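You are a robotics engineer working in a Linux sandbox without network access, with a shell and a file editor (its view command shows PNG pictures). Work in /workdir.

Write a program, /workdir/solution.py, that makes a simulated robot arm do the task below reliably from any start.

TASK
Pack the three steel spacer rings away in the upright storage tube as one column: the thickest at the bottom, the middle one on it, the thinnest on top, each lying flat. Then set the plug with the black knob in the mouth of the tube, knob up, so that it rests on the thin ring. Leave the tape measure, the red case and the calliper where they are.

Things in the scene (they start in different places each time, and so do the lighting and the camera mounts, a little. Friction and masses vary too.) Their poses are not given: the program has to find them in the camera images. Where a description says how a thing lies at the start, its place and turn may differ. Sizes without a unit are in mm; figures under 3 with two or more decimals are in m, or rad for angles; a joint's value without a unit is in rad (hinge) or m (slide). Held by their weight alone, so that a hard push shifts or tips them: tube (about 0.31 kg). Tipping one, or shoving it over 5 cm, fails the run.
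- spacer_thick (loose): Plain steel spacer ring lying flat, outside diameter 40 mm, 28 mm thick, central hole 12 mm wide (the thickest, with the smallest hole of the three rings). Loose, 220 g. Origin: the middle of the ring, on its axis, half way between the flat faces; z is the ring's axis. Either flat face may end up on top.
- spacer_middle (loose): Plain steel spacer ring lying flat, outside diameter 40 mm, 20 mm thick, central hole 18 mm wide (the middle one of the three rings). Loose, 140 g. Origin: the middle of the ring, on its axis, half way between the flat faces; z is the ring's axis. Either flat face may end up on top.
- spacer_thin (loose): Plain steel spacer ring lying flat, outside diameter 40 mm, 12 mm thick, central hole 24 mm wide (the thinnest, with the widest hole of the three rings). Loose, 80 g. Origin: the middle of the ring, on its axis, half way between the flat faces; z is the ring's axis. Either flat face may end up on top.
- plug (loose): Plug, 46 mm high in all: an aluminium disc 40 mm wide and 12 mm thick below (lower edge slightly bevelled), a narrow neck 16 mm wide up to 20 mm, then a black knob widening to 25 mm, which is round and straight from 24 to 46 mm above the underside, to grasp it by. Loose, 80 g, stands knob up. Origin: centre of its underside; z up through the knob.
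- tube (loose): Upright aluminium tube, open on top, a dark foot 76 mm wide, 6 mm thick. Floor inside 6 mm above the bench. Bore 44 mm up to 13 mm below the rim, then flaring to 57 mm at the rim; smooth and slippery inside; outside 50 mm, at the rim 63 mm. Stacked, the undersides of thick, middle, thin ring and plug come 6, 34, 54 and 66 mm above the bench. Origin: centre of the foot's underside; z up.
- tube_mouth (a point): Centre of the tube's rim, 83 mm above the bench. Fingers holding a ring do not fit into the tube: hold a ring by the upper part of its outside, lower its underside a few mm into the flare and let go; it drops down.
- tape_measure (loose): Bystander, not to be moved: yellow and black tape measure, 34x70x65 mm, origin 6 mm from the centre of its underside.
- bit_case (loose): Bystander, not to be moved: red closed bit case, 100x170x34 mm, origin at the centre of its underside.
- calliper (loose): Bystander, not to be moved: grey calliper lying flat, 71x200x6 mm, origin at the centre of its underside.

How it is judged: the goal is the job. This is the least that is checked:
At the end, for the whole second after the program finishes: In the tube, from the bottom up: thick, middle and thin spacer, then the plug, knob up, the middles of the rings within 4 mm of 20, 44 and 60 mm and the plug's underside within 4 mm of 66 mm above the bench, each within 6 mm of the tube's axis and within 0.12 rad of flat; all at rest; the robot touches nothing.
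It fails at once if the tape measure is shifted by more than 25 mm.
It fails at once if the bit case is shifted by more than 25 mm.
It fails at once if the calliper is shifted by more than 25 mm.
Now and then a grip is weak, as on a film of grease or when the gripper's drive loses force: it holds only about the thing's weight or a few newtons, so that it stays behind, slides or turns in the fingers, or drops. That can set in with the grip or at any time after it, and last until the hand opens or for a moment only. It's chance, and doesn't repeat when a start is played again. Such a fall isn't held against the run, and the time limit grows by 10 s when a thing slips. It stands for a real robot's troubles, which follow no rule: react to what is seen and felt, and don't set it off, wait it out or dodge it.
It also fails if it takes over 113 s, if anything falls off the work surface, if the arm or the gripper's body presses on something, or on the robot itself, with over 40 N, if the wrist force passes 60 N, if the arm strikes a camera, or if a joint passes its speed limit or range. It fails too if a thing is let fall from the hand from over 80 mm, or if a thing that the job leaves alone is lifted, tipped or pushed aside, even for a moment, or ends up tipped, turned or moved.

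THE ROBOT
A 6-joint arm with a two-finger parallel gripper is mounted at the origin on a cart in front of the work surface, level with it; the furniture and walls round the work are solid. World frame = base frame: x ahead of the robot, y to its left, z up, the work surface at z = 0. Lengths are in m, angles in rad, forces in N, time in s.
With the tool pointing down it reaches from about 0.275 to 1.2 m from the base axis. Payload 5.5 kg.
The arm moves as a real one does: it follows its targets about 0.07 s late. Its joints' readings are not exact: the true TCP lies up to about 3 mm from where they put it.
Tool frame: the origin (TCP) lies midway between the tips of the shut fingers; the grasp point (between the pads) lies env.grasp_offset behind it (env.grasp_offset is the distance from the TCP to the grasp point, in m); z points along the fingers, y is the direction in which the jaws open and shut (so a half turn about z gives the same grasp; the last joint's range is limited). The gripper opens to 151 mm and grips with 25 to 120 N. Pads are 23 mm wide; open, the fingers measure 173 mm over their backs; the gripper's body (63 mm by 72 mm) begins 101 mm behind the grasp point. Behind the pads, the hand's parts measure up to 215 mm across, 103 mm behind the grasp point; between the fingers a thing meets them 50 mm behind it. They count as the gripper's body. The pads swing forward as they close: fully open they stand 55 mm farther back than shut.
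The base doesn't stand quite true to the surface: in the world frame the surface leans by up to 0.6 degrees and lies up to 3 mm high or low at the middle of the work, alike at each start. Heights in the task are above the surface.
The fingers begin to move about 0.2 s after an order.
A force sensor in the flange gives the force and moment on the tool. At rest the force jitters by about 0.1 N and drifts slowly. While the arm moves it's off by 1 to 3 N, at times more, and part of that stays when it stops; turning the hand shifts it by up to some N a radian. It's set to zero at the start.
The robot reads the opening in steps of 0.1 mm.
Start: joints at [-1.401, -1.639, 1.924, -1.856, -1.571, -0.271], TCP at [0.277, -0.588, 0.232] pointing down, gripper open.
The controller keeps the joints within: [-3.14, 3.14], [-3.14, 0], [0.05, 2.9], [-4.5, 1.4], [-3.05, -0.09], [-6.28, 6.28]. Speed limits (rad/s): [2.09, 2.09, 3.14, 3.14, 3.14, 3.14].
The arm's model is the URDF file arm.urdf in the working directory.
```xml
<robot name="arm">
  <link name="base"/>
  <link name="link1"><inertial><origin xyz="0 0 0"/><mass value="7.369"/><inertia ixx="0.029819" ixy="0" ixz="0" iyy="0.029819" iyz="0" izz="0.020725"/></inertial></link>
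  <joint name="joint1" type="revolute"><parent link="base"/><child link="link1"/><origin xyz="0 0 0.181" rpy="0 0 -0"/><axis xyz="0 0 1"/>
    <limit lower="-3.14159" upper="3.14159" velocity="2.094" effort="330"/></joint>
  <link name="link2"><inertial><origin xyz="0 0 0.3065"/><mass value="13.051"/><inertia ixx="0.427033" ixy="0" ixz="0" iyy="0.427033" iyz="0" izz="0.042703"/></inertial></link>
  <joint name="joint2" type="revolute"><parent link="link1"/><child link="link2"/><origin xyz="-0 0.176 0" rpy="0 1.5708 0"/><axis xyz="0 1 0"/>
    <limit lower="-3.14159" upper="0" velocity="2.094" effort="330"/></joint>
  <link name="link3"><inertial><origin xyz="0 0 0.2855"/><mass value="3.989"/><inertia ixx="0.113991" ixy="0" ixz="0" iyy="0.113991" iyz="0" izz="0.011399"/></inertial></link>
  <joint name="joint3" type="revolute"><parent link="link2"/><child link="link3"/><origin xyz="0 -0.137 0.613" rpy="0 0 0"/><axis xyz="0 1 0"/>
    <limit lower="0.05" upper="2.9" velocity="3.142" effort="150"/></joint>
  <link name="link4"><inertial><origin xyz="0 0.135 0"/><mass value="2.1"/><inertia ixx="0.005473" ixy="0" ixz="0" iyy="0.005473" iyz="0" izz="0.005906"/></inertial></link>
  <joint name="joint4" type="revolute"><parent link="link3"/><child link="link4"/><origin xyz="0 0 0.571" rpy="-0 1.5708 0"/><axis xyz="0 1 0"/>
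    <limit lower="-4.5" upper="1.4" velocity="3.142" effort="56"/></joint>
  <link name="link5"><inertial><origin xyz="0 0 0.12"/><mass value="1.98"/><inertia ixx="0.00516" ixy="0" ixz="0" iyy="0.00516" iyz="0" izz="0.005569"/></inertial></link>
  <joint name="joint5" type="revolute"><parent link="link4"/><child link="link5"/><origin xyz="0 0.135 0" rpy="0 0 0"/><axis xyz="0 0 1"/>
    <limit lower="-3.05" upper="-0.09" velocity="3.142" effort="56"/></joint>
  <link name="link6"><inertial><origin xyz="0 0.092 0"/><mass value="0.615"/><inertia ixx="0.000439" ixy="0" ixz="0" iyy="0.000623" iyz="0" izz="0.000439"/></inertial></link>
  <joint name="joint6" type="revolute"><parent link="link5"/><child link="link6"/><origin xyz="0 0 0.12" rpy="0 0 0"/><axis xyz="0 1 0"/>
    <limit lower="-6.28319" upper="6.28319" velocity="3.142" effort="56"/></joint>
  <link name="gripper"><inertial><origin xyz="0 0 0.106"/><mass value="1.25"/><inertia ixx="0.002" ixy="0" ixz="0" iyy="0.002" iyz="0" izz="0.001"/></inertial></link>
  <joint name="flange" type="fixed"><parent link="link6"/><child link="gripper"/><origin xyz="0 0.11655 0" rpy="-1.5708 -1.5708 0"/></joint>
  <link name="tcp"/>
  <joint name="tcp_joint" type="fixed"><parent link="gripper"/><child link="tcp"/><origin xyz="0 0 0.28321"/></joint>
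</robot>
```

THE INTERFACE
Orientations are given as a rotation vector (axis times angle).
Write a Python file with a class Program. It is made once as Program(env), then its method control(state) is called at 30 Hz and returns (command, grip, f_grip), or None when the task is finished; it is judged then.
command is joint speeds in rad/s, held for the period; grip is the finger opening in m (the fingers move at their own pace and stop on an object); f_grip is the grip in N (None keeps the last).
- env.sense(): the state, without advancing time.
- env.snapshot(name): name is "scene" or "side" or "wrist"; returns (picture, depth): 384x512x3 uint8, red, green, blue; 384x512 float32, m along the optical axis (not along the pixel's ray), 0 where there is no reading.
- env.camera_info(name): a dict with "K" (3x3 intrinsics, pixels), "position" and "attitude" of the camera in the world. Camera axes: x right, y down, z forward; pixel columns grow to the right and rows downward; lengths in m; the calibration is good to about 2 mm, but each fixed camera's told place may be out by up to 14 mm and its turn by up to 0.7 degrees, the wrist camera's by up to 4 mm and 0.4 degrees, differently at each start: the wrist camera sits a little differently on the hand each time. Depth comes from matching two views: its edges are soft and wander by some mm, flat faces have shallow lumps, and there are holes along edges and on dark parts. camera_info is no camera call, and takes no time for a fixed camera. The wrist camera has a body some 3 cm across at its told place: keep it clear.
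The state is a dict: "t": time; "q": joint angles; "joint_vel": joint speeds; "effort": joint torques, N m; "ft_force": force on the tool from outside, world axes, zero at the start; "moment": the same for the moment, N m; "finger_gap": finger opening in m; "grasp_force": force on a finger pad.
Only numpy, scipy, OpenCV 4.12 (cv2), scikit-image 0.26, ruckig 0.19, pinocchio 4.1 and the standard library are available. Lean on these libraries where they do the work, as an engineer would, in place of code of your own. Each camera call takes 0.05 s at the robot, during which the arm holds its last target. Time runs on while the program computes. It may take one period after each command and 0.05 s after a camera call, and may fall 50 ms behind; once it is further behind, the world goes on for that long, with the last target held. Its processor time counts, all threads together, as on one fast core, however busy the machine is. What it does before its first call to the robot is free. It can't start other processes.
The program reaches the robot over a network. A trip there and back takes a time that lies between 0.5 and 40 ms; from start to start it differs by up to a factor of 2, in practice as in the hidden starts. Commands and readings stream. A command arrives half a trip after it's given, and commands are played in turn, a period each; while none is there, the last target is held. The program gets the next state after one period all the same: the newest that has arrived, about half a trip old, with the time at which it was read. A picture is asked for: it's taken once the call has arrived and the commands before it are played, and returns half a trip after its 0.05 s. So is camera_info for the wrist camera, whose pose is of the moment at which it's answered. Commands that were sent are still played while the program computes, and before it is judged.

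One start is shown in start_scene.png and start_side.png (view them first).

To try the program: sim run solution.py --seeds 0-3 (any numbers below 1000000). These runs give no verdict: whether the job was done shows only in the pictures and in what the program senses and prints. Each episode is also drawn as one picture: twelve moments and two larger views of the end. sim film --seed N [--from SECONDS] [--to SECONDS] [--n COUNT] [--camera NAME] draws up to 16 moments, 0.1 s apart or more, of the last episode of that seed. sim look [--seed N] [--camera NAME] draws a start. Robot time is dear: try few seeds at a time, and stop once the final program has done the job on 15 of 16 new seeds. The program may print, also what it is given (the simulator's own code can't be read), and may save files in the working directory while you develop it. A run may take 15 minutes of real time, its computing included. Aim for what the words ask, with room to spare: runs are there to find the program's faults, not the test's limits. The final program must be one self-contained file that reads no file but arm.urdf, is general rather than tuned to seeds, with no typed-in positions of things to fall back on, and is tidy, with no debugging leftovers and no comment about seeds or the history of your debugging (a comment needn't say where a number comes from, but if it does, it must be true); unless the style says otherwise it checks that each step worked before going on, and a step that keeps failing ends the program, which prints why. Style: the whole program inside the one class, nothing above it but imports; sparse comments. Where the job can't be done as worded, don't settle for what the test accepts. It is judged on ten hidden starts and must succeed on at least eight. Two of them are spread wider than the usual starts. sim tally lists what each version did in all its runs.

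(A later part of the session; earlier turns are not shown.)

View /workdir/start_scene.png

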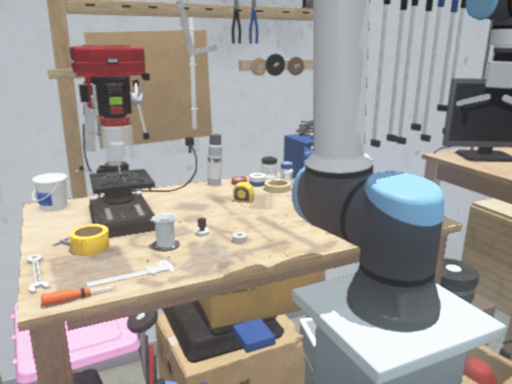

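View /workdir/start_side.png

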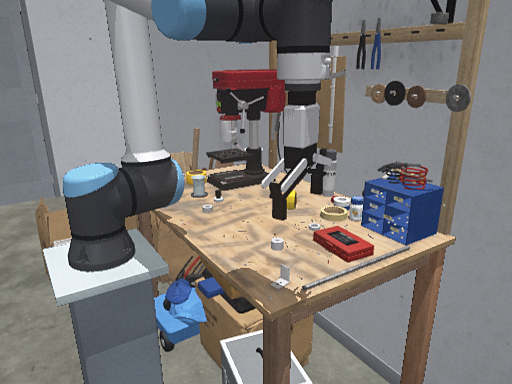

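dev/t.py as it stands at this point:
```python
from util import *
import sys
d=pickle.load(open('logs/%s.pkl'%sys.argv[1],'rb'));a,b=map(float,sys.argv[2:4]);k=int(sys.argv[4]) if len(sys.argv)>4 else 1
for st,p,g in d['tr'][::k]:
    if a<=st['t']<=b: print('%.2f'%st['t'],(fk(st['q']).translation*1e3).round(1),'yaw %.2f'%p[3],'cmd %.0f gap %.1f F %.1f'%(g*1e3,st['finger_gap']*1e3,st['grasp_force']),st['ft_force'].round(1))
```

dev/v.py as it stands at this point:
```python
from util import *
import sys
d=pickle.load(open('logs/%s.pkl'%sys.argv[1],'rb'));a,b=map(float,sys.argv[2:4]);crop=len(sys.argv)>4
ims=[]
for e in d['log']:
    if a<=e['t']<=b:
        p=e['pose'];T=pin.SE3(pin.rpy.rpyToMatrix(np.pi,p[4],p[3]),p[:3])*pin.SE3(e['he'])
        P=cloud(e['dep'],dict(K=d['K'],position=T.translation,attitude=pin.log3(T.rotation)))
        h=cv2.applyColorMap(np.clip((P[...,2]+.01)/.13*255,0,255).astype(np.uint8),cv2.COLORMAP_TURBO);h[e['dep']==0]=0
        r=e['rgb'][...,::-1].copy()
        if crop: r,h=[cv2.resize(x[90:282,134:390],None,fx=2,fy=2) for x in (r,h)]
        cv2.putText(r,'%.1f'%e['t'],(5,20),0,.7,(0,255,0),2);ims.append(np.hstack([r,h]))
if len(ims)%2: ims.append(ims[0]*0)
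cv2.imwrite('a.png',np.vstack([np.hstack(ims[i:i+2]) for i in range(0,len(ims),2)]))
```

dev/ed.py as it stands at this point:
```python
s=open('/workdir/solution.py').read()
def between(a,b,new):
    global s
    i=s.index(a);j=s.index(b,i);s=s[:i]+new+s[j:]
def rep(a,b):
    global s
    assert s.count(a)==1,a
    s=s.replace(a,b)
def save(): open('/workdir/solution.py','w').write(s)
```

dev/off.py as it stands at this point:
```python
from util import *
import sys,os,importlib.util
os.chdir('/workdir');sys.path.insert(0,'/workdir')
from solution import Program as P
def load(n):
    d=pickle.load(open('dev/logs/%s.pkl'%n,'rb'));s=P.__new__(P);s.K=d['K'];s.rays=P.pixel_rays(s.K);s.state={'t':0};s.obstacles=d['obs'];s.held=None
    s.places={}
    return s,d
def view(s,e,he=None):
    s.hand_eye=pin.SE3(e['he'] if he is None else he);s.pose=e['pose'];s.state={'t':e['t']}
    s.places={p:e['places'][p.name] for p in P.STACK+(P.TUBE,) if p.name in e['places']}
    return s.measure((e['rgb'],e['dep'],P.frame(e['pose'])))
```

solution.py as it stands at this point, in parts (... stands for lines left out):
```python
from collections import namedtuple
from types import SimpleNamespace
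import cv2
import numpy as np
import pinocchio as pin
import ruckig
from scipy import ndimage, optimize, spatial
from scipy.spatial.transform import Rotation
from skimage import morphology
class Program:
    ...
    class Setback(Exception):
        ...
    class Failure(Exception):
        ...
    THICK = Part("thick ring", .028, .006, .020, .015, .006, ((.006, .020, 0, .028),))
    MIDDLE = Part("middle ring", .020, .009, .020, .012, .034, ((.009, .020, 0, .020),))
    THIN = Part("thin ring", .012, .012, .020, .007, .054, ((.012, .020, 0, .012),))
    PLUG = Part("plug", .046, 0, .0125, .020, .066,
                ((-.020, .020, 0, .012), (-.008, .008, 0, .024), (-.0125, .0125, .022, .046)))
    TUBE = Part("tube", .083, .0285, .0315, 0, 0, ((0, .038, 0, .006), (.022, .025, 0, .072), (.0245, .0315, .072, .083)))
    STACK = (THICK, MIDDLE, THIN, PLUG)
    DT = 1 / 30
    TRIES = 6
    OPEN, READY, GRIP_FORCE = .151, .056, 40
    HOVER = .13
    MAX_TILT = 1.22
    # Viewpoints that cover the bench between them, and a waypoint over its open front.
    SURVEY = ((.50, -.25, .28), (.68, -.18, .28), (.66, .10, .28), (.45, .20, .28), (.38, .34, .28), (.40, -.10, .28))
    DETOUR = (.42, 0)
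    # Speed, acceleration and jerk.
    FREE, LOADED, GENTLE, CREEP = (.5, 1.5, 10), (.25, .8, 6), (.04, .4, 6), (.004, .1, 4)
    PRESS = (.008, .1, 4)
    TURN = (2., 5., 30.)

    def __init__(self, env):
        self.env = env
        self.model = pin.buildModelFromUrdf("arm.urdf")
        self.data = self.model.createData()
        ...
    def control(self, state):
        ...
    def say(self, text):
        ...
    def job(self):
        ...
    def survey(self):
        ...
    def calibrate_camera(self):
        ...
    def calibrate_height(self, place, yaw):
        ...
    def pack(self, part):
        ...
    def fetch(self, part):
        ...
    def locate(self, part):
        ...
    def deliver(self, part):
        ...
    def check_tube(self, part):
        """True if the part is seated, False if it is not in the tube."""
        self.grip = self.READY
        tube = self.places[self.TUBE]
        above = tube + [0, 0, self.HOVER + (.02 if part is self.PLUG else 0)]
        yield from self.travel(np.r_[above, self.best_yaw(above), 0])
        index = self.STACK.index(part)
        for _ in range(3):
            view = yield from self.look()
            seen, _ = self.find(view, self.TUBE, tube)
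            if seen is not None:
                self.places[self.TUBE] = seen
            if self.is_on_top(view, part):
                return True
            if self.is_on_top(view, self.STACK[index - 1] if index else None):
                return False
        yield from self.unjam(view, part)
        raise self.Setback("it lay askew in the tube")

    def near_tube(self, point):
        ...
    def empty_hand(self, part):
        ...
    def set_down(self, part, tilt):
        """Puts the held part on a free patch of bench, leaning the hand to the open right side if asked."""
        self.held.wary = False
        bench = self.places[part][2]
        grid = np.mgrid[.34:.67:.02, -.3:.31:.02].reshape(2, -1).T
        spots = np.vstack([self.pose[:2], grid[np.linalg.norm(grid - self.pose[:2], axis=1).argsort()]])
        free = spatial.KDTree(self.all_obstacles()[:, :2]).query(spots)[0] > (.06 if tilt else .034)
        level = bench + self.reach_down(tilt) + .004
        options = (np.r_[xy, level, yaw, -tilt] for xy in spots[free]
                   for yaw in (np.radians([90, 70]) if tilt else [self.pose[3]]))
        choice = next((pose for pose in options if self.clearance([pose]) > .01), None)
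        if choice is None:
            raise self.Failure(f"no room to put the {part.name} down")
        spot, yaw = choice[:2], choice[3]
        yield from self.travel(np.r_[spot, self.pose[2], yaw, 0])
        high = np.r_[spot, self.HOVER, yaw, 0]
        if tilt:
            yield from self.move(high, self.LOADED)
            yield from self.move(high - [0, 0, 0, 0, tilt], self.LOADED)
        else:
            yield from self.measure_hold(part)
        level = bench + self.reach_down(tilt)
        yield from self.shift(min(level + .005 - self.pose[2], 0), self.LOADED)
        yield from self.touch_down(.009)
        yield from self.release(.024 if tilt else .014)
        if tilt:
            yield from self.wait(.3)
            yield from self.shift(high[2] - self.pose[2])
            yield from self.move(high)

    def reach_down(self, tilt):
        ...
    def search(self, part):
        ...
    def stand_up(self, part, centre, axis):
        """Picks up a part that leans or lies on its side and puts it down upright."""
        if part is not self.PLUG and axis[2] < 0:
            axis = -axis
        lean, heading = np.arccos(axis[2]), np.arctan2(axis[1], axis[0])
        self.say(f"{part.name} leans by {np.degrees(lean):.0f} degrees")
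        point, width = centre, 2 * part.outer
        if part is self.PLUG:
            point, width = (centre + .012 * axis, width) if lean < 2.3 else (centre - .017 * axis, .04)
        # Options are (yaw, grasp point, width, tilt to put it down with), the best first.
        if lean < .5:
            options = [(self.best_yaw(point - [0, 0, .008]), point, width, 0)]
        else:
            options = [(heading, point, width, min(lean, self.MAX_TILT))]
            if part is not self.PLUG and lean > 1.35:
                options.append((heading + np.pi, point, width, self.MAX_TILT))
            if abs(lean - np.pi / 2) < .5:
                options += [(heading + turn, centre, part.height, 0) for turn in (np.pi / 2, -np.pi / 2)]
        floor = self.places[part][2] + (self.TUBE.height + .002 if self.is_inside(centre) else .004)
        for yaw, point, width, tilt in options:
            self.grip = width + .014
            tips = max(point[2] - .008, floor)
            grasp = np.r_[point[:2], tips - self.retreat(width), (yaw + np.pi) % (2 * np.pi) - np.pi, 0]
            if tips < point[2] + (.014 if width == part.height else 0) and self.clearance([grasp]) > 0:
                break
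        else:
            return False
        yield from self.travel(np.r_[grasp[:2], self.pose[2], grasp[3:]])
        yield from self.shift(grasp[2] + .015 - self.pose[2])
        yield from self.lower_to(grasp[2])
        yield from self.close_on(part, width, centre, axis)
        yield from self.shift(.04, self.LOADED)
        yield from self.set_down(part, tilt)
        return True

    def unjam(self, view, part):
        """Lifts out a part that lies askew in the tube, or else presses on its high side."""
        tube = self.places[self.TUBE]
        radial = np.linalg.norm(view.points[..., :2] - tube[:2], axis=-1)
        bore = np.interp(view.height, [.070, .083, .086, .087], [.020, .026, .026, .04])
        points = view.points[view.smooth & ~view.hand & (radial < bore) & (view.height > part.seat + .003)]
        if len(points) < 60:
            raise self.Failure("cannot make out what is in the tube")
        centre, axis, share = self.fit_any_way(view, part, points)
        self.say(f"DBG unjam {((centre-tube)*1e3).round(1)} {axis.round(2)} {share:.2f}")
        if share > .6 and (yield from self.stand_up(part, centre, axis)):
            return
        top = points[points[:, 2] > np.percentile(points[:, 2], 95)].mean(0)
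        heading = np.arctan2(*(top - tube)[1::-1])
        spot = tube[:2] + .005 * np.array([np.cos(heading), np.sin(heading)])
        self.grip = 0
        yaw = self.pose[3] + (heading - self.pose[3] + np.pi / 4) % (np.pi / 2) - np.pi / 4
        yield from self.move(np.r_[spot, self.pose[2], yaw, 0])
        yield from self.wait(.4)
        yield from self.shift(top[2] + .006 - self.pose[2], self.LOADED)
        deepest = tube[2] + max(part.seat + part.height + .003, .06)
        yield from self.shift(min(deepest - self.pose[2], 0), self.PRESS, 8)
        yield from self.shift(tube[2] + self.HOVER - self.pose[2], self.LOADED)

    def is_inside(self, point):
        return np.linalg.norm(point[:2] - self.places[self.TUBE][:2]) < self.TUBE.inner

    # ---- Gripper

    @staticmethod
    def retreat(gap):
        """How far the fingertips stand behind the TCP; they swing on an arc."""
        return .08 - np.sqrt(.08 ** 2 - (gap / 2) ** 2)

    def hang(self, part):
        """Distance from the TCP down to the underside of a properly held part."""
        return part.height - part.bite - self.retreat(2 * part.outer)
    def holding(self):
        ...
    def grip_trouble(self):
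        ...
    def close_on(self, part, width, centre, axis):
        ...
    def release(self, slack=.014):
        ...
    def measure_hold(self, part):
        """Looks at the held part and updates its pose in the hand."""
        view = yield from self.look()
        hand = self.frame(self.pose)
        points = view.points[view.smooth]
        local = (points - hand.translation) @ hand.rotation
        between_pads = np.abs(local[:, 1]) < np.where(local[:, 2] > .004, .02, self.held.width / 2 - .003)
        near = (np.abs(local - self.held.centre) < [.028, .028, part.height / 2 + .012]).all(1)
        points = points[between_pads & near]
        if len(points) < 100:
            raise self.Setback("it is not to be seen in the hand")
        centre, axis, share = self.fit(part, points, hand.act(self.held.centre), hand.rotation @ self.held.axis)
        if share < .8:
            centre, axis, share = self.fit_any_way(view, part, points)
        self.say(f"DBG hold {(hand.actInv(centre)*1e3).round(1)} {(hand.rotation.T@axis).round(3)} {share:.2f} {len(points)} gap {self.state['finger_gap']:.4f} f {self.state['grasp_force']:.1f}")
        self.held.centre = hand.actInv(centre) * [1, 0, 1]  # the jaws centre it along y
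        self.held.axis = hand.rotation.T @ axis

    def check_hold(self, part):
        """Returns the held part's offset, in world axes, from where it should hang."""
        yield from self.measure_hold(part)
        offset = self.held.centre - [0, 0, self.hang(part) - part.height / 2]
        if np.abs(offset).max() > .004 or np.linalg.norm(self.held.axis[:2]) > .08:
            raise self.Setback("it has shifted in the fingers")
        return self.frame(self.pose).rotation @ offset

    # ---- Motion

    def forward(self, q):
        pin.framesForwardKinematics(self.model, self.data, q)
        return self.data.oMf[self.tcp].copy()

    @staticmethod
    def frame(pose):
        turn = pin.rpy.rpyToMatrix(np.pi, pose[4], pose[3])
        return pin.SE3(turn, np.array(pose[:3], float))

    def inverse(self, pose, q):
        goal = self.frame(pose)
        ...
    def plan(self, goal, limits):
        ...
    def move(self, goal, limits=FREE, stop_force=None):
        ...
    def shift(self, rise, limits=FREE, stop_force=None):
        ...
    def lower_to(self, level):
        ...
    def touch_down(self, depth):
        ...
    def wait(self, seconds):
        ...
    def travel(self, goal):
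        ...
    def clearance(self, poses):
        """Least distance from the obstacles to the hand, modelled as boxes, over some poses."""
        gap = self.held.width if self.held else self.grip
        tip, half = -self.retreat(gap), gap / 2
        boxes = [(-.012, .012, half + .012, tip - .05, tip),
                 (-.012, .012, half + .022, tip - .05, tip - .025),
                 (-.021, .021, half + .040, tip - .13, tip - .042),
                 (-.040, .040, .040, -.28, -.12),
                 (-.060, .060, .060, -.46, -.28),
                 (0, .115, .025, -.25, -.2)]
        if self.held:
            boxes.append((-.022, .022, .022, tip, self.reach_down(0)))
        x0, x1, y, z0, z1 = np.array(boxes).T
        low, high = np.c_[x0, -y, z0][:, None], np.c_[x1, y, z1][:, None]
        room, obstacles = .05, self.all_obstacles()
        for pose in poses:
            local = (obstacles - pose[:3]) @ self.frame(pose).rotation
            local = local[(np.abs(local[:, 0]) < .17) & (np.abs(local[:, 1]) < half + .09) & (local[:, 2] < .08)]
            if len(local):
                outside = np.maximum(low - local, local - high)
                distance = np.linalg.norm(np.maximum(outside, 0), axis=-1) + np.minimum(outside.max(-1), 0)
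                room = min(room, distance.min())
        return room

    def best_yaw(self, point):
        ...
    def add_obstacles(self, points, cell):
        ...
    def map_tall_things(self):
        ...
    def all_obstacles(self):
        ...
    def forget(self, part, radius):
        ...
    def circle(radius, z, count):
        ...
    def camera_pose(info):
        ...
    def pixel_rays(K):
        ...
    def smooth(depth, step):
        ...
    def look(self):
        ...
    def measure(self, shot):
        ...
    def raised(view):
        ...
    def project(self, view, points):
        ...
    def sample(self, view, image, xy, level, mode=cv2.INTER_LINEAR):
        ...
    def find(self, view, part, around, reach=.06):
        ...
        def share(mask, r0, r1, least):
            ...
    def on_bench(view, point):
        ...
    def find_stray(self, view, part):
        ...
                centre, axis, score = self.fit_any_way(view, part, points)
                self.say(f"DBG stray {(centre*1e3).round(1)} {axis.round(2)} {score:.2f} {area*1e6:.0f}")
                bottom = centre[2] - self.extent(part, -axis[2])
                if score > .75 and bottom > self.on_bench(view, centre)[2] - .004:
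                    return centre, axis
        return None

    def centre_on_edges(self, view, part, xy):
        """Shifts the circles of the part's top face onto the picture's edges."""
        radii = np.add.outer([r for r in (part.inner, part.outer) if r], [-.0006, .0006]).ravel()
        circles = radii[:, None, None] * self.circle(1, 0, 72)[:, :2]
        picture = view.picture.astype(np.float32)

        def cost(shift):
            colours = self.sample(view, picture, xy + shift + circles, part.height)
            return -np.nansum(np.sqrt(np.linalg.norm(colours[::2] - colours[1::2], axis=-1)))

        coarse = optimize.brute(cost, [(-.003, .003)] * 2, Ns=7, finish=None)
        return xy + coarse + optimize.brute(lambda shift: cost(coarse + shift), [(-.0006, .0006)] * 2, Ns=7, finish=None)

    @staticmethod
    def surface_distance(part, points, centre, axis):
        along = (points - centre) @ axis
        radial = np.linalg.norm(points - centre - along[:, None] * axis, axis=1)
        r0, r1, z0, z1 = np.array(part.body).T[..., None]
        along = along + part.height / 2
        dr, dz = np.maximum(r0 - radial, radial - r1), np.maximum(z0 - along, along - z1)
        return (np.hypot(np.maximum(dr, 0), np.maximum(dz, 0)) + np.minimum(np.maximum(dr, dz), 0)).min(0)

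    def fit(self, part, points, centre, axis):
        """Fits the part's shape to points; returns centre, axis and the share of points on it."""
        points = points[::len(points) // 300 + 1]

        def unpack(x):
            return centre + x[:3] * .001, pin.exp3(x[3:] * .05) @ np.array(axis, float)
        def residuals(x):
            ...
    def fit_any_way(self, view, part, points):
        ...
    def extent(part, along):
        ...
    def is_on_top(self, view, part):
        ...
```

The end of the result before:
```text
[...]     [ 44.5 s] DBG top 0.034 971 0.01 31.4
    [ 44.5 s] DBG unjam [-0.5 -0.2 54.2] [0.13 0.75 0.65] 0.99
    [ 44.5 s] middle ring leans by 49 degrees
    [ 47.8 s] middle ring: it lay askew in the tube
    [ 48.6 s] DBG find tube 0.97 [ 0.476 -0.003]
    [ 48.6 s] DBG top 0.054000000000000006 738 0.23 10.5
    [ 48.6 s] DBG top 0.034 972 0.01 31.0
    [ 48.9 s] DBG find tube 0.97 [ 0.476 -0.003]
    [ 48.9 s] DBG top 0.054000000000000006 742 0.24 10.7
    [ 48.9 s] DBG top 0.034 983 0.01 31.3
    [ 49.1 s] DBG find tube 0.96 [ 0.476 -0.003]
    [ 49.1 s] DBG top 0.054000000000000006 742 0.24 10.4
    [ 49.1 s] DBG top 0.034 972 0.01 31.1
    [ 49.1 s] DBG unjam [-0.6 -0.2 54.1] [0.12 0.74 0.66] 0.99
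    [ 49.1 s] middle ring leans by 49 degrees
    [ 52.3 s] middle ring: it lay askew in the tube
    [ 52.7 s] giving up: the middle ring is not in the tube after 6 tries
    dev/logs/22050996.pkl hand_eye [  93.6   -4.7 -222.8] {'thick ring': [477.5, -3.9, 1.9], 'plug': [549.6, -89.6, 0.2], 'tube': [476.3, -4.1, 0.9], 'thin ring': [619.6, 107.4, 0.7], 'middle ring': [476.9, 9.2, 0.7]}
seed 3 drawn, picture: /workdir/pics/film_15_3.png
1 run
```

```bash
cd /workdir; sed -i 's/PRESS = (.008, .1, 4)/PRESS = (.006, .1, 4)/; s/self.PRESS, 8)/self.PRESS, 28)/; s/top\[2\] + .006 - self.pose/top[2] + .004 - self.pose/' solution.py
mk(){ (cat solution.py dev/wrap.txt; sed "s/OFFSETS/$1/" dev/drop.txt; echo "Program.TRIES=4") > dev/run_drop.py; }; mk "{'middle ring':.014,'thin ring':.016,'plug':.016}"; sim run dev/run_drop.py --seeds 3 | grep -vE 'DBG top|DBG hold|DBG find'
```

```text
seed 3: ran (67.97 s, 1.97 s of it while the program computed)
  peaks (forces smoothed over 0.04 s; joint_speed as a share of its limit): {'wrist_N': 12.16, 'joint_speed': 0.62}
  printed:
    [ 21.6 s] thick ring is seated
    [ 27.1 s] TEST drop
    [ 28.1 s] middle ring: it slipped out of the fingers
    [ 30.0 s] DBG unjam [-0.7 -0.2 54. ] [-0.06 -0.65 -0.76] 0.97
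    [ 30.0 s] middle ring leans by 40 degrees
    [ 35.6 s] middle ring: it lay askew in the tube
    [ 36.5 s] middle ring is seated
    [ 42.3 s] TEST drop
    [ 43.3 s] thin ring: it slipped out of the fingers
    [ 44.7 s] thin ring is seated
    [ 47.6 s] plug: the grip is weak
    [ 50.9 s] plug: it has shifted in the fingers
    [ 57.2 s] plug: it has shifted in the fingers
    [ 63.0 s] plug: the grip is weak
    [ 66.7 s] giving up: the plug is not in the tube after 4 tries
    dev/logs/22090048.pkl hand_eye [  93.5   -4.7 -222.8] {'thick ring': [477.5, -3.8, 1.9], 'plug': [551.8, -83.0, 1.2], 'tube': [478.9, 0.0, 0.9], 'thin ring': [490.2, 8.7, 1.0], 'middle ring': [478.4, 11.1, 0.7]}
seed 3 drawn, picture: /workdir/pics/film_16_3.png
1 run
```

```bash
cd /workdir/dev; python3 t.py 22090048 46.4 64 4; python3 v.py 22090048 45 67 c
```

View /workdir/dev/a.png

```text
46.46 [548.3 -84.   26. ] yaw 1.57 cmd 13 gap 56.0 F 0.0 [-1.5 -1.8 -0.2]
46.59 [548.7 -84.2  26.3] yaw 1.57 cmd 13 gap 56.0 F 0.0 [-1.7 -1.9 -0.4]
46.73 [548.8 -84.2  26.4] yaw 1.57 cmd 13 gap 39.0 F 0.0 [-1.5 -2.  -0.1]
46.86 [549.3 -84.4  26.8] yaw 1.57 cmd 13 gap 22.0 F 40.4 [-1.8 -1.2  5.1]
46.99 [549.3 -84.4  26.8] yaw 1.57 cmd 13 gap 22.0 F 40.4 [-1.9 -1.7  5.9]
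47.12 [549.1 -84.3  26.9] yaw 1.57 cmd 13 gap 22.0 F 40.1 [-1.3 -2.2 -1.5]
47.26 [548.4 -84.   31.7] yaw 1.57 cmd 13 gap 22.0 F 40.1 [-1.6 -2.2 -2.2]
47.39 [548.7 -84.1  43.4] yaw 1.57 cmd 13 gap 23.8 F 13.5 [-2.4 -0.9 -1.2]
47.52 [549.1 -84.3  50.9] yaw 1.57 cmd 13 gap 24.0 F 0.0 [-2.2 -1.4 -0.1]
47.66 [548.9 -84.2  51.5] yaw 1.57 cmd 56 gap 13.0 F 0.0 [-2.2 -1.9 -0.8]
47.79 [548.8 -84.2  51.4] yaw 1.57 cmd 56 gap 13.0 F 0.0 [-2.1 -1.9 -0.8]
47.92 [548.8 -84.2  51.4] yaw 1.57 cmd 56 gap 30.0 F 0.0 [-2.  -1.8 -0.8]
48.06 [548.8 -84.2  51.4] yaw 1.57 cmd 56 gap 51.3 F 0.0 [-2.1 -1.9 -0.6]
48.19 [548.5 -84.1  54.1] yaw 1.57 cmd 56 gap 56.0 F 0.0 [-1.9 -1.5 -2.7]
48.33 [548.2 -84.   72.6] yaw 1.57 cmd 56 gap 56.0 F 0.0 [-2.  -0.6 -2.3]
48.46 [548.8 -84.2 103.5] yaw 1.57 cmd 56 gap 56.0 F 0.0 [-1.8 -0.7 -0.5]
48.59 [549.4 -84.5 126.7] yaw 1.57 cmd 56 gap 56.0 F 0.0 [-2.  -1.7  1.6]
48.73 [549.2 -84.4 131.8] yaw 1.57 cmd 56 gap 56.0 F 0.0 [-2.4 -1.8 -0.3]
48.92 [548.8 -84.2 131.4] yaw 1.57 cmd 56 gap 56.0 F 0.0 [-2.1 -1.7 -0.5]
49.06 [549.  -84.3 130.2] yaw 1.57 cmd 56 gap 56.0 F 0.0 [-2.  -1.2  0.7]
49.19 [550.1 -85.  116.3] yaw 1.57 cmd 56 gap 56.0 F 0.0 [-1.4 -1.9  2.9]
49.33 [551.4 -86.   83. ] yaw 1.57 cmd 56 gap 56.0 F 0.0 [-2.2 -1.8  0.9]
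49.46 [552.3 -86.8  47.2] yaw 1.57 cmd 56 gap 56.0 F 0.0 [-2.8 -0.5 -1.4]
49.59 [552.6 -87.2  28.2] yaw 1.57 cmd 56 gap 56.0 F 0.0 [-1.8 -1.8 -2.1]
49.73 [553.1 -87.5  25.8] yaw 1.57 cmd 13 gap 56.0 F 0.0 [-2.  -1.6 -0.1]
49.86 [553.4 -87.6  26.1] yaw 1.57 cmd 13 gap 54.5 F 0.0 [-2.  -1.9  0.1]
49.99 [553.4 -87.6  26.2] yaw 1.57 cmd 13 gap 33.7 F 0.0 [-1.8 -1.7 -0.2]
50.12 [553.8 -87.8  26.6] yaw 1.57 cmd 13 gap 22.0 F 40.4 [-2.5 -1.7  6.2]
50.26 [553.8 -87.8  26.6] yaw 1.57 cmd 13 gap 22.0 F 40.4 [-2.3 -1.6  6. ]
50.39 [553.4 -87.6  27. ] yaw 1.57 cmd 13 gap 22.0 F 40.1 [-2.2 -1.8 -2. ]
50.52 [553.  -87.4  34.2] yaw 1.57 cmd 13 gap 22.0 F 40.1 [-2.3 -1.5 -2.2]
50.66 [553.4 -87.6  45.9] yaw 1.57 cmd 13 gap 22.0 F 40.1 [-1.9 -1.1 -1.4]
50.79 [553.6 -87.7  51.2] yaw 1.57 cmd 13 gap 22.0 F 40.1 [-1.9 -1.3 -1.2]
50.92 [553.4 -87.6  51.2] yaw 1.57 cmd 13 gap 22.0 F 40.1 [-2.3 -1.1 -1.8]
51.12 [553.3 -87.6  51.1] yaw 1.57 cmd 13 gap 22.0 F 40.1 [-2.1 -1.3 -1.7]
51.33 [553.3 -87.6  51.1] yaw 1.57 cmd 13 gap 22.0 F 40.1 [-2.2 -1.5 -1.6]
51.46 [553.5 -87.6  49.5] yaw 1.57 cmd 13 gap 22.0 F 40.1 [-1.8 -1.2 -0.4]
51.59 [553.5 -87.6  41. ] yaw 1.57 cmd 13 gap 22.0 F 40.1 [-2.  -0.8 -0.8]
51.73 [553.1 -87.5  32.4] yaw 1.57 cmd 13 gap 22.0 F 40.1 [-2.3 -1.8 -2. ]
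51.86 [553.2 -87.5  30.8] yaw 1.57 cmd 13 gap 22.0 F 40.1 [-1.7 -1.4 -1.1]
51.99 [553.3 -87.6  30.9] yaw 1.57 cmd 13 gap 22.0 F 40.1 [-1.9 -1.4 -0.9]
52.12 [553.3 -87.6  30.5] yaw 1.57 cmd 13 gap 22.0 F 40.1 [-2.1 -1.4 -1.2]
52.26 [553.3 -87.6  30. ] yaw 1.57 cmd 13 gap 22.0 F 40.1 [-1.8 -1.2 -1.4]
52.39 [553.3 -87.6  29.4] yaw 1.57 cmd 13 gap 22.0 F 40.1 [-2.2 -1.2 -1.4]
52.52 [553.3 -87.6  28.9] yaw 1.57 cmd 13 gap 22.0 F 40.1 [-2.  -0.9 -1. ]
52.66 [553.3 -87.6  28.4] yaw 1.57 cmd 13 gap 22.0 F 40.1 [-2.6 -1.1 -0.9]
52.79 [553.3 -87.6  27.9] yaw 1.57 cmd 13 gap 22.0 F 40.1 [-2.2 -1.7 -1.4]
52.92 [553.3 -87.6  27.3] yaw 1.57 cmd 13 gap 22.0 F 40.1 [-1.9 -1.7 -0.6]
53.06 [553.3 -87.6  26.8] yaw 1.57 cmd 13 gap 22.0 F 40.1 [-2.1 -1.4 -0.9]
53.19 [553.6 -87.7  26.7] yaw 1.57 cmd 13 gap 22.0 F 40.6 [-2.8 -1.4  2.9]
53.33 [553.4 -87.6  26.9] yaw 1.57 cmd 39 gap 22.0 F 40.1 [-2.2 -1.3 -0.9]
53.46 [553.3 -87.6  26.9] yaw 1.57 cmd 39 gap 22.0 F 40.1 [-2.1 -1.5 -1.2]
53.59 [553.4 -87.6  27. ] yaw 1.57 cmd 39 gap 38.2 F 0.0 [-2.4 -1.7 -0.3]
53.73 [553.4 -87.6  27. ] yaw 1.57 cmd 56 gap 39.0 F 0.0 [-2.4 -1.5 -0.2]
53.86 [553.4 -87.6  27. ] yaw 1.57 cmd 56 gap 45.3 F 0.0 [-2.4 -1.4 -0.1]
53.99 [553.4 -87.6  27. ] yaw 1.57 cmd 56 gap 56.0 F 0.0 [-2.3 -1.3 -0.1]
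54.12 [553.3 -87.5  27.4] yaw 1.57 cmd 56 gap 56.0 F 0.0 [-2.1 -1.5 -0.9]
54.26 [552.7 -87.3  37.7] yaw 1.57 cmd 56 gap 56.0 F 0.0 [-2.  -2.2 -3.5]
54.39 [553.  -87.4  69.7] yaw 1.57 cmd 56 gap 56.0 F 0.0 [-0.6 -1.5 -1.8]
54.52 [553.7 -87.7 107.6] yaw 1.57 cmd 56 gap 56.0 F 0.0 [-2.3 -2.1  1.1]
54.66 [554.1 -87.9 129. ] yaw 1.57 cmd 56 gap 56.0 F 0.0 [-1.9 -1.2  1.5]
54.79 [553.7 -87.8 131.6] yaw 1.57 cmd 56 gap 56.0 F 0.0 [-2.  -0.8 -0.6]
54.92 [553.4 -90.9 131.2] yaw 1.57 cmd 56 gap 56.0 F 0.0 [-2.1 -1.9 -0.5]
55.06 [553.4 -92.9 131.2] yaw 1.57 cmd 56 gap 56.0 F 0.0 [-2.2 -1.4 -0.5]
55.25 [553.4 -92.9 131.1] yaw 1.57 cmd 56 gap 56.0 F 0.0 [-2.3 -1.3 -0.7]
55.38 [553.7 -92.9 128.1] yaw 1.57 cmd 56 gap 56.0 F 0.0 [-2.3 -1.4  1.9]
55.52 [554.  -92.2 106.5] yaw 1.57 cmd 56 gap 56.0 F 0.0 [-2.1 -1.   1.7]
55.65 [553.2 -90.3  68.3] yaw 1.57 cmd 56 gap 56.0 F 0.0 [-1.3 -1.7 -1. ]
55.78 [552.1 -88.5  36.2] yaw 1.57 cmd 56 gap 56.0 F 0.0 [-2.8 -1.5 -3.1]
55.92 [552.  -88.   26.1] yaw 1.57 cmd 13 gap 56.0 F 0.0 [-1.4 -1.  -1.2]
56.05 [552.5 -88.2  26.2] yaw 1.57 cmd 13 gap 56.0 F 0.0 [-2.  -1.7 -0. ]
56.18 [552.6 -88.3  26.3] yaw 1.57 cmd 13 gap 44.4 F 0.0 [-2.2 -1.4 -0.2]
56.32 [552.6 -88.3  26.3] yaw 1.57 cmd 13 gap 23.4 F 21.6 [-7.6  0.9 23.2]
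56.45 [553.  -88.5  26.7] yaw 1.57 cmd 13 gap 22.0 F 40.3 [-2.1 -1.1  5.5]
56.58 [553.  -88.5  26.8] yaw 1.57 cmd 13 gap 22.0 F 40.0 [-1.2 -1.6  2.8]
56.72 [552.3 -88.1  29.5] yaw 1.57 cmd 13 gap 22.0 F 40.1 [-1.8 -1.5 -3. ]
56.85 [552.4 -88.2  40.4] yaw 1.57 cmd 13 gap 22.0 F 40.1 [-1.6 -2.  -1.9]
56.98 [552.8 -88.4  49.9] yaw 1.57 cmd 13 gap 22.0 F 40.1 [-2.2 -1.6 -0.2]
57.12 [552.7 -88.3  51.4] yaw 1.57 cmd 13 gap 22.0 F 40.1 [-1.8 -1.8 -1.3]
57.32 [552.5 -88.2  51.2] yaw 1.57 cmd 13 gap 22.0 F 40.1 [-2.1 -1.4 -1.4]
57.45 [552.5 -88.2  51.2] yaw 1.57 cmd 13 gap 22.0 F 40.1 [-1.9 -1.5 -1.3]
57.65 [552.6 -88.3  51. ] yaw 1.57 cmd 13 gap 22.0 F 40.1 [-1.9 -1.7 -1.2]
57.78 [552.8 -88.4  46.2] yaw 1.57 cmd 13 gap 22.0 F 40.1 [-2.1 -1.2  0.1]
57.92 [552.5 -88.2  36.3] yaw 1.57 cmd 13 gap 22.0 F 40.1 [-1.8 -1.8 -1.5]
58.05 [552.3 -88.1  31.4] yaw 1.57 cmd 13 gap 22.0 F 40.1 [-2.4 -1.5 -1.5]
58.18 [552.5 -88.2  31.4] yaw 1.57 cmd 13 gap 22.0 F 40.1 [-2.4 -1.5 -0.8]
58.32 [552.5 -88.3  31.2] yaw 1.57 cmd 13 gap 22.0 F 40.1 [-2.1 -1.6 -0.6]
58.45 [552.5 -88.2  30.7] yaw 1.57 cmd 13 gap 22.0 F 40.1 [-2.1 -1.6 -1.1]
58.58 [552.5 -88.2  30.2] yaw 1.57 cmd 13 gap 22.0 F 40.1 [-2.1 -1.8 -0.8]
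58.72 [552.5 -88.2  29.6] yaw 1.57 cmd 13 gap 22.0 F 40.1 [-2.4 -1.8 -1. ]
58.85 [552.5 -88.2  29.1] yaw 1.57 cmd 13 gap 22.0 F 40.1 [-2.5 -1.3 -1.2]
58.98 [552.5 -88.2  28.6] yaw 1.57 cmd 13 gap 22.0 F 40.1 [-2.1 -1.4 -1.3]
59.12 [552.5 -88.2  28. ] yaw 1.57 cmd 13 gap 22.0 F 40.1 [-2.  -1.4 -1.3]
59.25 [552.5 -88.2  27.5] yaw 1.57 cmd 13 gap 22.0 F 40.1 [-2.1 -1.6 -1.2]
59.38 [552.5 -88.2  27. ] yaw 1.57 cmd 13 gap 22.0 F 40.1 [-2.2 -1.6 -1.2]
59.52 [552.8 -88.4  26.7] yaw 1.57 cmd 13 gap 22.0 F 40.9 [-3.4 -1.2  5.6]
59.65 [552.6 -88.3  27. ] yaw 1.57 cmd 39 gap 22.0 F 40.1 [-1.9 -1.6 -0.9]
59.78 [552.5 -88.3  27. ] yaw 1.57 cmd 39 gap 22.0 F 40.1 [-2.  -1.2 -0.9]
59.92 [552.6 -88.3  27. ] yaw 1.57 cmd 39 gap 33.7 F 0.0 [-2.  -1.4  0.1]
60.05 [552.6 -88.3  27.1] yaw 1.57 cmd 56 gap 39.0 F 0.0 [-2.1 -1.5  0.3]
60.18 [552.6 -88.3  27.1] yaw 1.57 cmd 56 gap 40.5 F 0.0 [-1.9 -1.7  0.1]
60.32 [552.6 -88.3  27.1] yaw 1.57 cmd 56 gap 55.9 F 0.0 [-2.  -1.2  0.1]
60.45 [552.6 -88.3  27.2] yaw 1.57 cmd 56 gap 56.0 F 0.0 [-2.1 -1.4 -0. ]
60.58 [552.1 -88.4  33.2] yaw 1.57 cmd 56 gap 56.0 F 0.0 [-2.4 -1.  -2.9]
60.72 [552.  -89.5  60.3] yaw 1.57 cmd 56 gap 56.0 F 0.0 [-1.7 -1.9 -2.8]
60.85 [552.7 -91.6  99. ] yaw 1.57 cmd 56 gap 56.0 F 0.0 [-1.3 -1.6 -0.4]
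60.98 [553.3 -93.  126.1] yaw 1.57 cmd 56 gap 56.0 F 0.0 [-1.5 -1.2  2. ]
61.12 [553.  -93.2 131.8] yaw 1.57 cmd 56 gap 56.0 F 0.0 [-2.1 -1.5 -0.1]
61.32 [552.6 -93.  131.3] yaw 1.57 cmd 56 gap 56.0 F 0.0 [-2.  -1.9 -0.7]
61.45 [552.8 -93.  130.2] yaw 1.57 cmd 56 gap 56.0 F 0.0 [-1.6 -1.9  1. ]
61.58 [553.1 -92.6 116.2] yaw 1.57 cmd 56 gap 56.0 F 0.0 [-1.3 -1.8  3.8]
61.72 [552.7 -91.1  83. ] yaw 1.57 cmd 56 gap 56.0 F 0.0 [-3.1 -2.   0.3]
61.85 [551.8 -89.2  47.2] yaw 1.57 cmd 56 gap 56.0 F 0.0 [-2.1 -1.2 -1.7]
61.98 [551.2 -88.2  28.2] yaw 1.57 cmd 56 gap 56.0 F 0.0 [-2.1 -1.4 -2.5]
62.12 [551.5 -88.2  25.9] yaw 1.57 cmd 13 gap 56.0 F 0.0 [-2.3 -1.9 -0.3]
62.25 [551.8 -88.4  26.1] yaw 1.57 cmd 13 gap 54.5 F 0.0 [-1.8 -1.9 -0.4]
62.38 [551.8 -88.4  26.2] yaw 1.57 cmd 13 gap 33.7 F 0.0 [-2.  -1.8 -0.2]
62.52 [552.2 -88.6  26.6] yaw 1.57 cmd 13 gap 22.0 F 40.4 [-2.5 -1.   6. ]
62.65 [552.2 -88.6  26.6] yaw 1.57 cmd 13 gap 22.0 F 40.2 [-2.1 -1.3  4.8]
62.78 [551.7 -88.3  26.9] yaw 1.57 cmd 13 gap 24.5 F 2.2 [-2.4 -1.7 -1.4]
62.92 [551.7 -88.3  31.4] yaw 1.57 cmd 13 gap 24.5 F 1.8 [-0.9 -1.3 -0.1]
63.05 [551.9 -88.4  34.2] yaw 1.57 cmd 13 gap 24.5 F 1.6 [-2.9 -1.3 -0.5]
63.18 [551.9 -88.4  34.2] yaw 1.57 cmd 13 gap 24.5 F 1.7 [-2.4 -1.5 -0.5]
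63.55 [551.8 -88.4  34.2] yaw 1.57 cmd 13 gap 24.5 F 2.0 [-2.5 -1.6 -0.3]
63.68 [551.9 -88.4  34.2] yaw 1.57 cmd 13 gap 24.5 F 2.0 [-2.5 -1.5 -0.4]
63.82 [551.9 -88.4  33.7] yaw 1.57 cmd 13 gap 24.5 F 2.0 [-2.3 -1.  -0.2]
63.95 [551.8 -88.4  33.2] yaw 1.57 cmd 13 gap 24.5 F 2.0 [-2.4 -1.3 -0.5]
```

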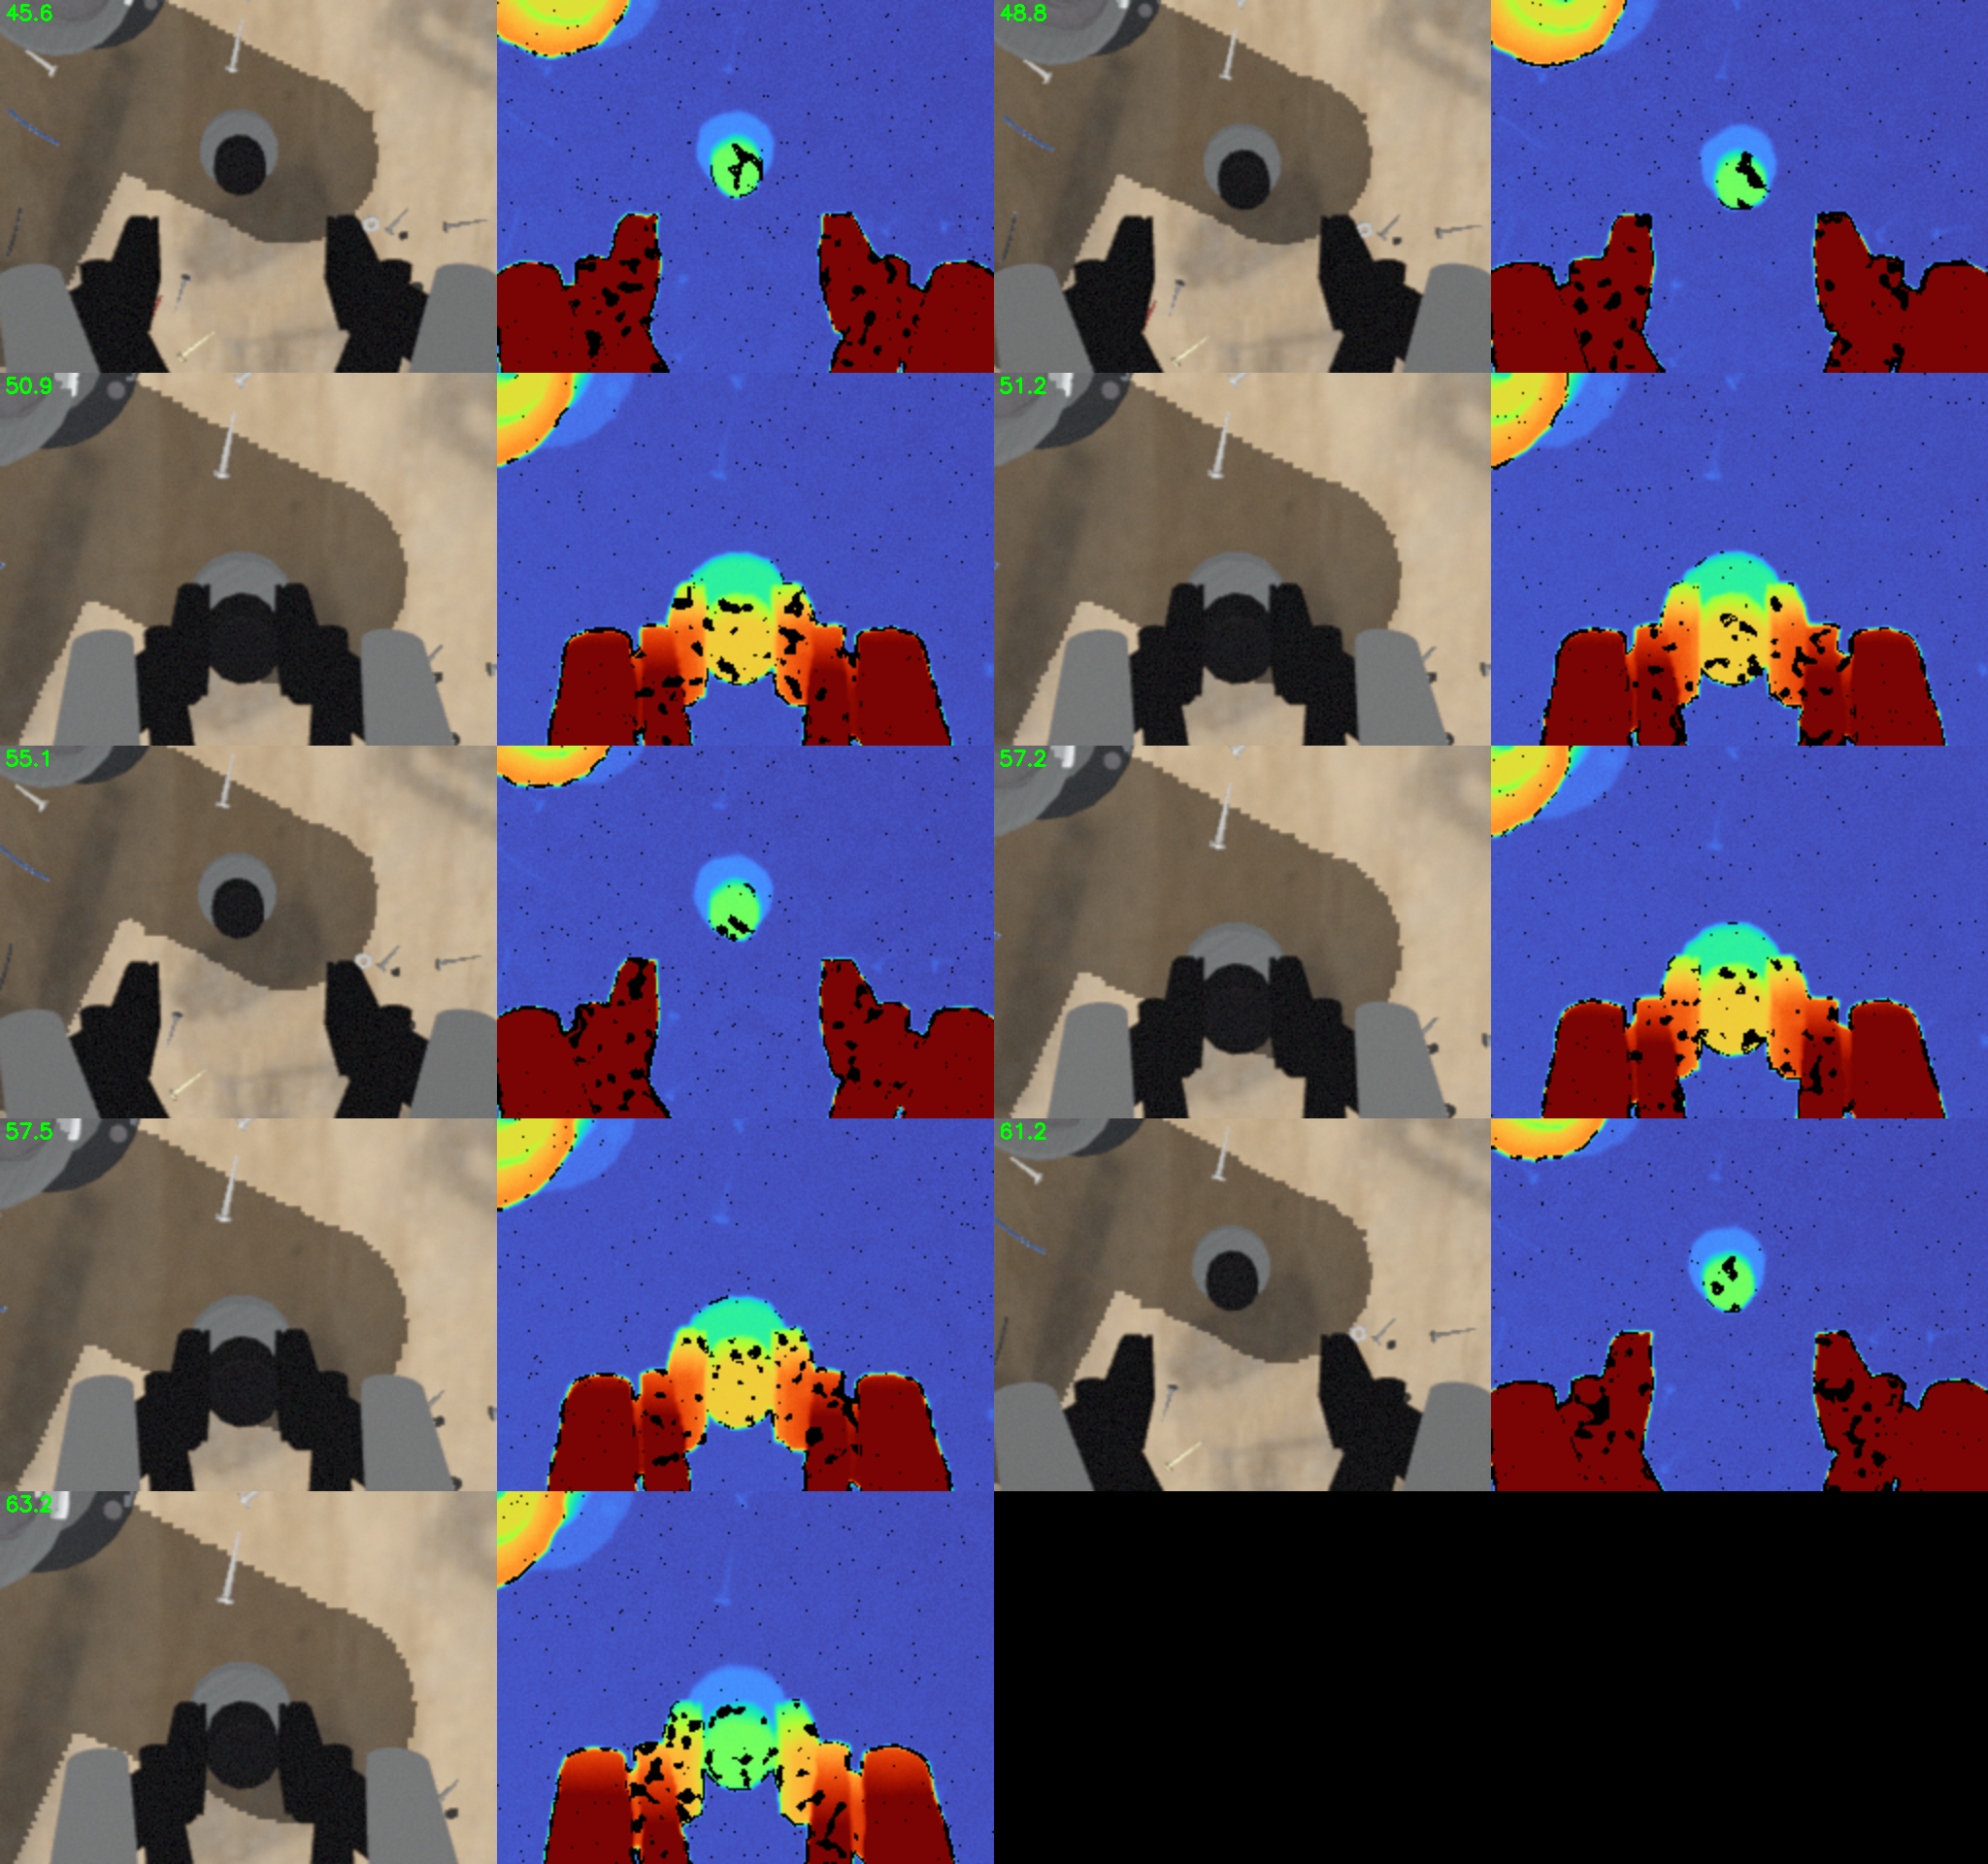

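```bash
cd /workdir/dev; cp ../solution.py old.py; python3 - <<'E'
from ed import *
between("    def centre_on_edges","    @staticmethod\n    def surface_distance",'''    def centre_on_edges(self, view, part, xy):
        """Shifts the part's top edges and the near halves of its lower edges onto the picture's edges."""
        around = self.circle(1, 0, 72)
        near = around[around[:, :2] @ (view.camera.translation[:2] - xy) > 0]
        if part is self.TUBE:
            edges = [(around, part.inner, part.height), (around, part.outer, part.height)]
        elif part is self.PLUG:
            edges = [(around, part.outer, part.height), (near, part.outer, .024), (around, .02, .012), (near, .02, .001)]
        else:
            edges = [(around, part.inner, part.height), (around, part.outer, part.height), (near, part.outer, 0)]
        sides = np.array([np.vstack([arc * (radius + side) + [0, 0, z] for arc, radius, z in edges])
                          for side in (-.0006, .0006)])
        picture = view.picture.astype(np.float32)

        def cost(shift):
            inside, outside = self.sample(view, picture, xy + shift + sides[..., :2], sides[..., 2])
            return -np.nansum(np.sqrt(np.linalg.norm(inside - outside, axis=-1)))

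        coarse = optimize.brute(cost, [(-.004, .004)] * 2, Ns=9, finish=None)
        fine = optimize.brute(lambda shift: cost(coarse + shift), [(-.0006, .0006)] * 2, Ns=7, finish=None)
        return xy + coarse + fine

''')
save()
E
cat > f.py <<'E'
from off import *
import glob,importlib.util
sp=importlib.util.spec_from_file_location('old','dev/old.py');old=importlib.util.module_from_spec(sp);sp.loader.exec_module(old)
R={p.name:[] for p in P.STACK}
for f in sorted(glob.glob('dev/logs/*.pkl')):
    s,d=load(os.path.basename(f)[:-4]);s.say=lambda t:0
    for e in d['log'][4:]:
        if e['held'] or abs(e['pose'][2]-.13)>.006: continue
        v=view(s,e)
        for p in P.STACK:
            a,sc=s.find(v,p,e['pose'][:3]) if np.linalg.norm(e['places'][p.name][:2]-e['pose'][:2])<.01 else (None,0)
            if a is None: continue
            pts=v.points[s.raised(v)&(np.linalg.norm(v.points[...,:2]-a[:2],axis=-1)<.028)]
            c,ax,sh=s.fit(p,pts,a+[0,0,p.height/2],[0,0,1])
            Rz=P.frame(e['pose']).rotation[:2,:2]
            R[p.name].append(np.r_[Rz.T@(a-c)[:2]*1e3,sc])
for k,v in R.items():
    v=np.array(v);print(k,len(v),'mean',v.mean(0).round(2),'sd',v.std(0).round(2),'min',v.min(0).round(2),'max',v.max(0).round(2))
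E
python3 f.py
```

```text
thick ring 20 mean [0.26 0.15 0.99] sd [0.26 0.57 0.01] min [-0.17 -0.72  0.97] max [0.72 1.24 1.  ]
middle ring 12 mean [0.32 0.03 0.99] sd [0.25 0.53 0.  ] min [-0.24 -1.05  0.99] max [0.9 1.1 1. ]
thin ring 11 mean [0.31 0.1  0.99] sd [0.32 0.16 0.  ] min [-0.13 -0.13  0.98] max [0.92 0.37 1.  ]
plug 14 mean [0.3  0.24 1.  ] sd [0.32 0.4  0.  ] min [-0.3  -0.29  0.99] max [0.87 1.15 1.  ]
```

```bash
cd /workdir/dev; python3 - <<'E'
from ed import *
between("        boxes = [","        room, obstacles",'''        # Each box is (x0, x1, y0, y1, z0, z1) in the tool frame, mirrored in y.
        boxes = [(-.012, .012, -1, half + .012, tip - .05, tip),
                 (-.012, .012, -1, half + .022, tip - .13, tip - .025),
                 (-.021, .021, half - .005, half + .04, tip - .09, tip - .042),
                 (-.021, .021, -1, half + .03, tip - .13, tip - .09),
                 (-.04, .04, -1, .04, -.28, -.12),
                 (-.06, .06, -1, .06, -.46, -.28),
                 (0, .115, -1, .025, -.25, -.2)]
        if self.held:
            boxes.append((-.021, .021, -1, .021, tip, self.reach_down(0)))
        low, high = np.array(boxes)[:, None, ::2], np.array(boxes)[:, None, 1::2]
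''')
rep("""            local = local[(np.abs(local[:, 0]) < .17) & (np.abs(local[:, 1]) < half + .09) & (local[:, 2] < .08)]
""","""            local[:, 1] = np.abs(local[:, 1])
            local = local[(np.abs(local[:, 0]) < .17) & (local[:, 1] < half + .09) & (local[:, 2] < .08)]
""")
rep("self.clearance([grasp]) > 0:","self.clearance([grasp]) > -.002:")
rep("""            raise self.Setback("it is not to be seen in the hand")
""","""            return False
""")
rep('''updates its pose in the hand."""''','''updates its pose in the hand; False if it is not to be seen."""''')
rep("""        self.held.axis = hand.rotation.T @ axis
""","""        self.held.axis = hand.rotation.T @ axis
        return True
""")
rep("""        yield from self.measure_hold(part)
        offset =""","""        if not (yield from self.measure_hold(part)):
            raise self.Setback("it is not to be seen in the hand")
        offset =""")
rep("if np.abs(offset).max() > .004 or","if (np.abs(offset) > [.006, .006, .004]).any() or")
rep("    TRIES = 6","    TRIES = 8")
save()
E
cd ..; mk(){ (cat solution.py dev/wrap.txt; sed "s/OFFSETS/$1/" dev/drop.txt; echo "Program.TRIES=4") > dev/run_drop.py; }; mk "{'thick ring':.075,'middle ring':.042,'thin ring':.026,'plug':.016}"; sim run dev/run_drop.py --seeds 5 | grep -vE 'DBG top|DBG hold|DBG find'
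```

```text
seed 5: ran (89.02 s, 1.9 s of it while the program computed)
  peaks (forces smoothed over 0.04 s; joint_speed as a share of its limit): {'wrist_N': 15.83, 'joint_speed': 0.62}
  printed:
    [ 18.2 s] TEST drop
    [ 19.2 s] thick ring: it slipped out of the fingers
    [ 26.6 s] thick ring is seated
    [ 32.4 s] TEST drop
    [ 33.4 s] middle ring: it slipped out of the fingers
    [ 42.4 s] middle ring is seated
    [ 49.3 s] TEST drop
    [ 50.3 s] thin ring: it slipped out of the fingers
    [ 59.9 s] thin ring is seated
    [ 63.0 s] plug: the grip is weak
    [ 73.0 s] TEST drop
    [ 74.0 s] plug: the grip is weak
    [ 87.6 s] plug is seated
    [ 87.6 s] done: the column is packed
    dev/logs/22121169.pkl hand_eye [  91.6   -5.  -225. ] {'middle ring': [448.2, -172.1, 1.2], 'tube': [448.2, -172.1, 1.4], 'thick ring': [451.2, -172.3, 1.2], 'plug': [448.2, -172.1, 1.1], 'thin ring': [448.2, -171.9, 1.1]}
seed 5 drawn, picture: /workdir/pics/film_17_5.png
1 run
```

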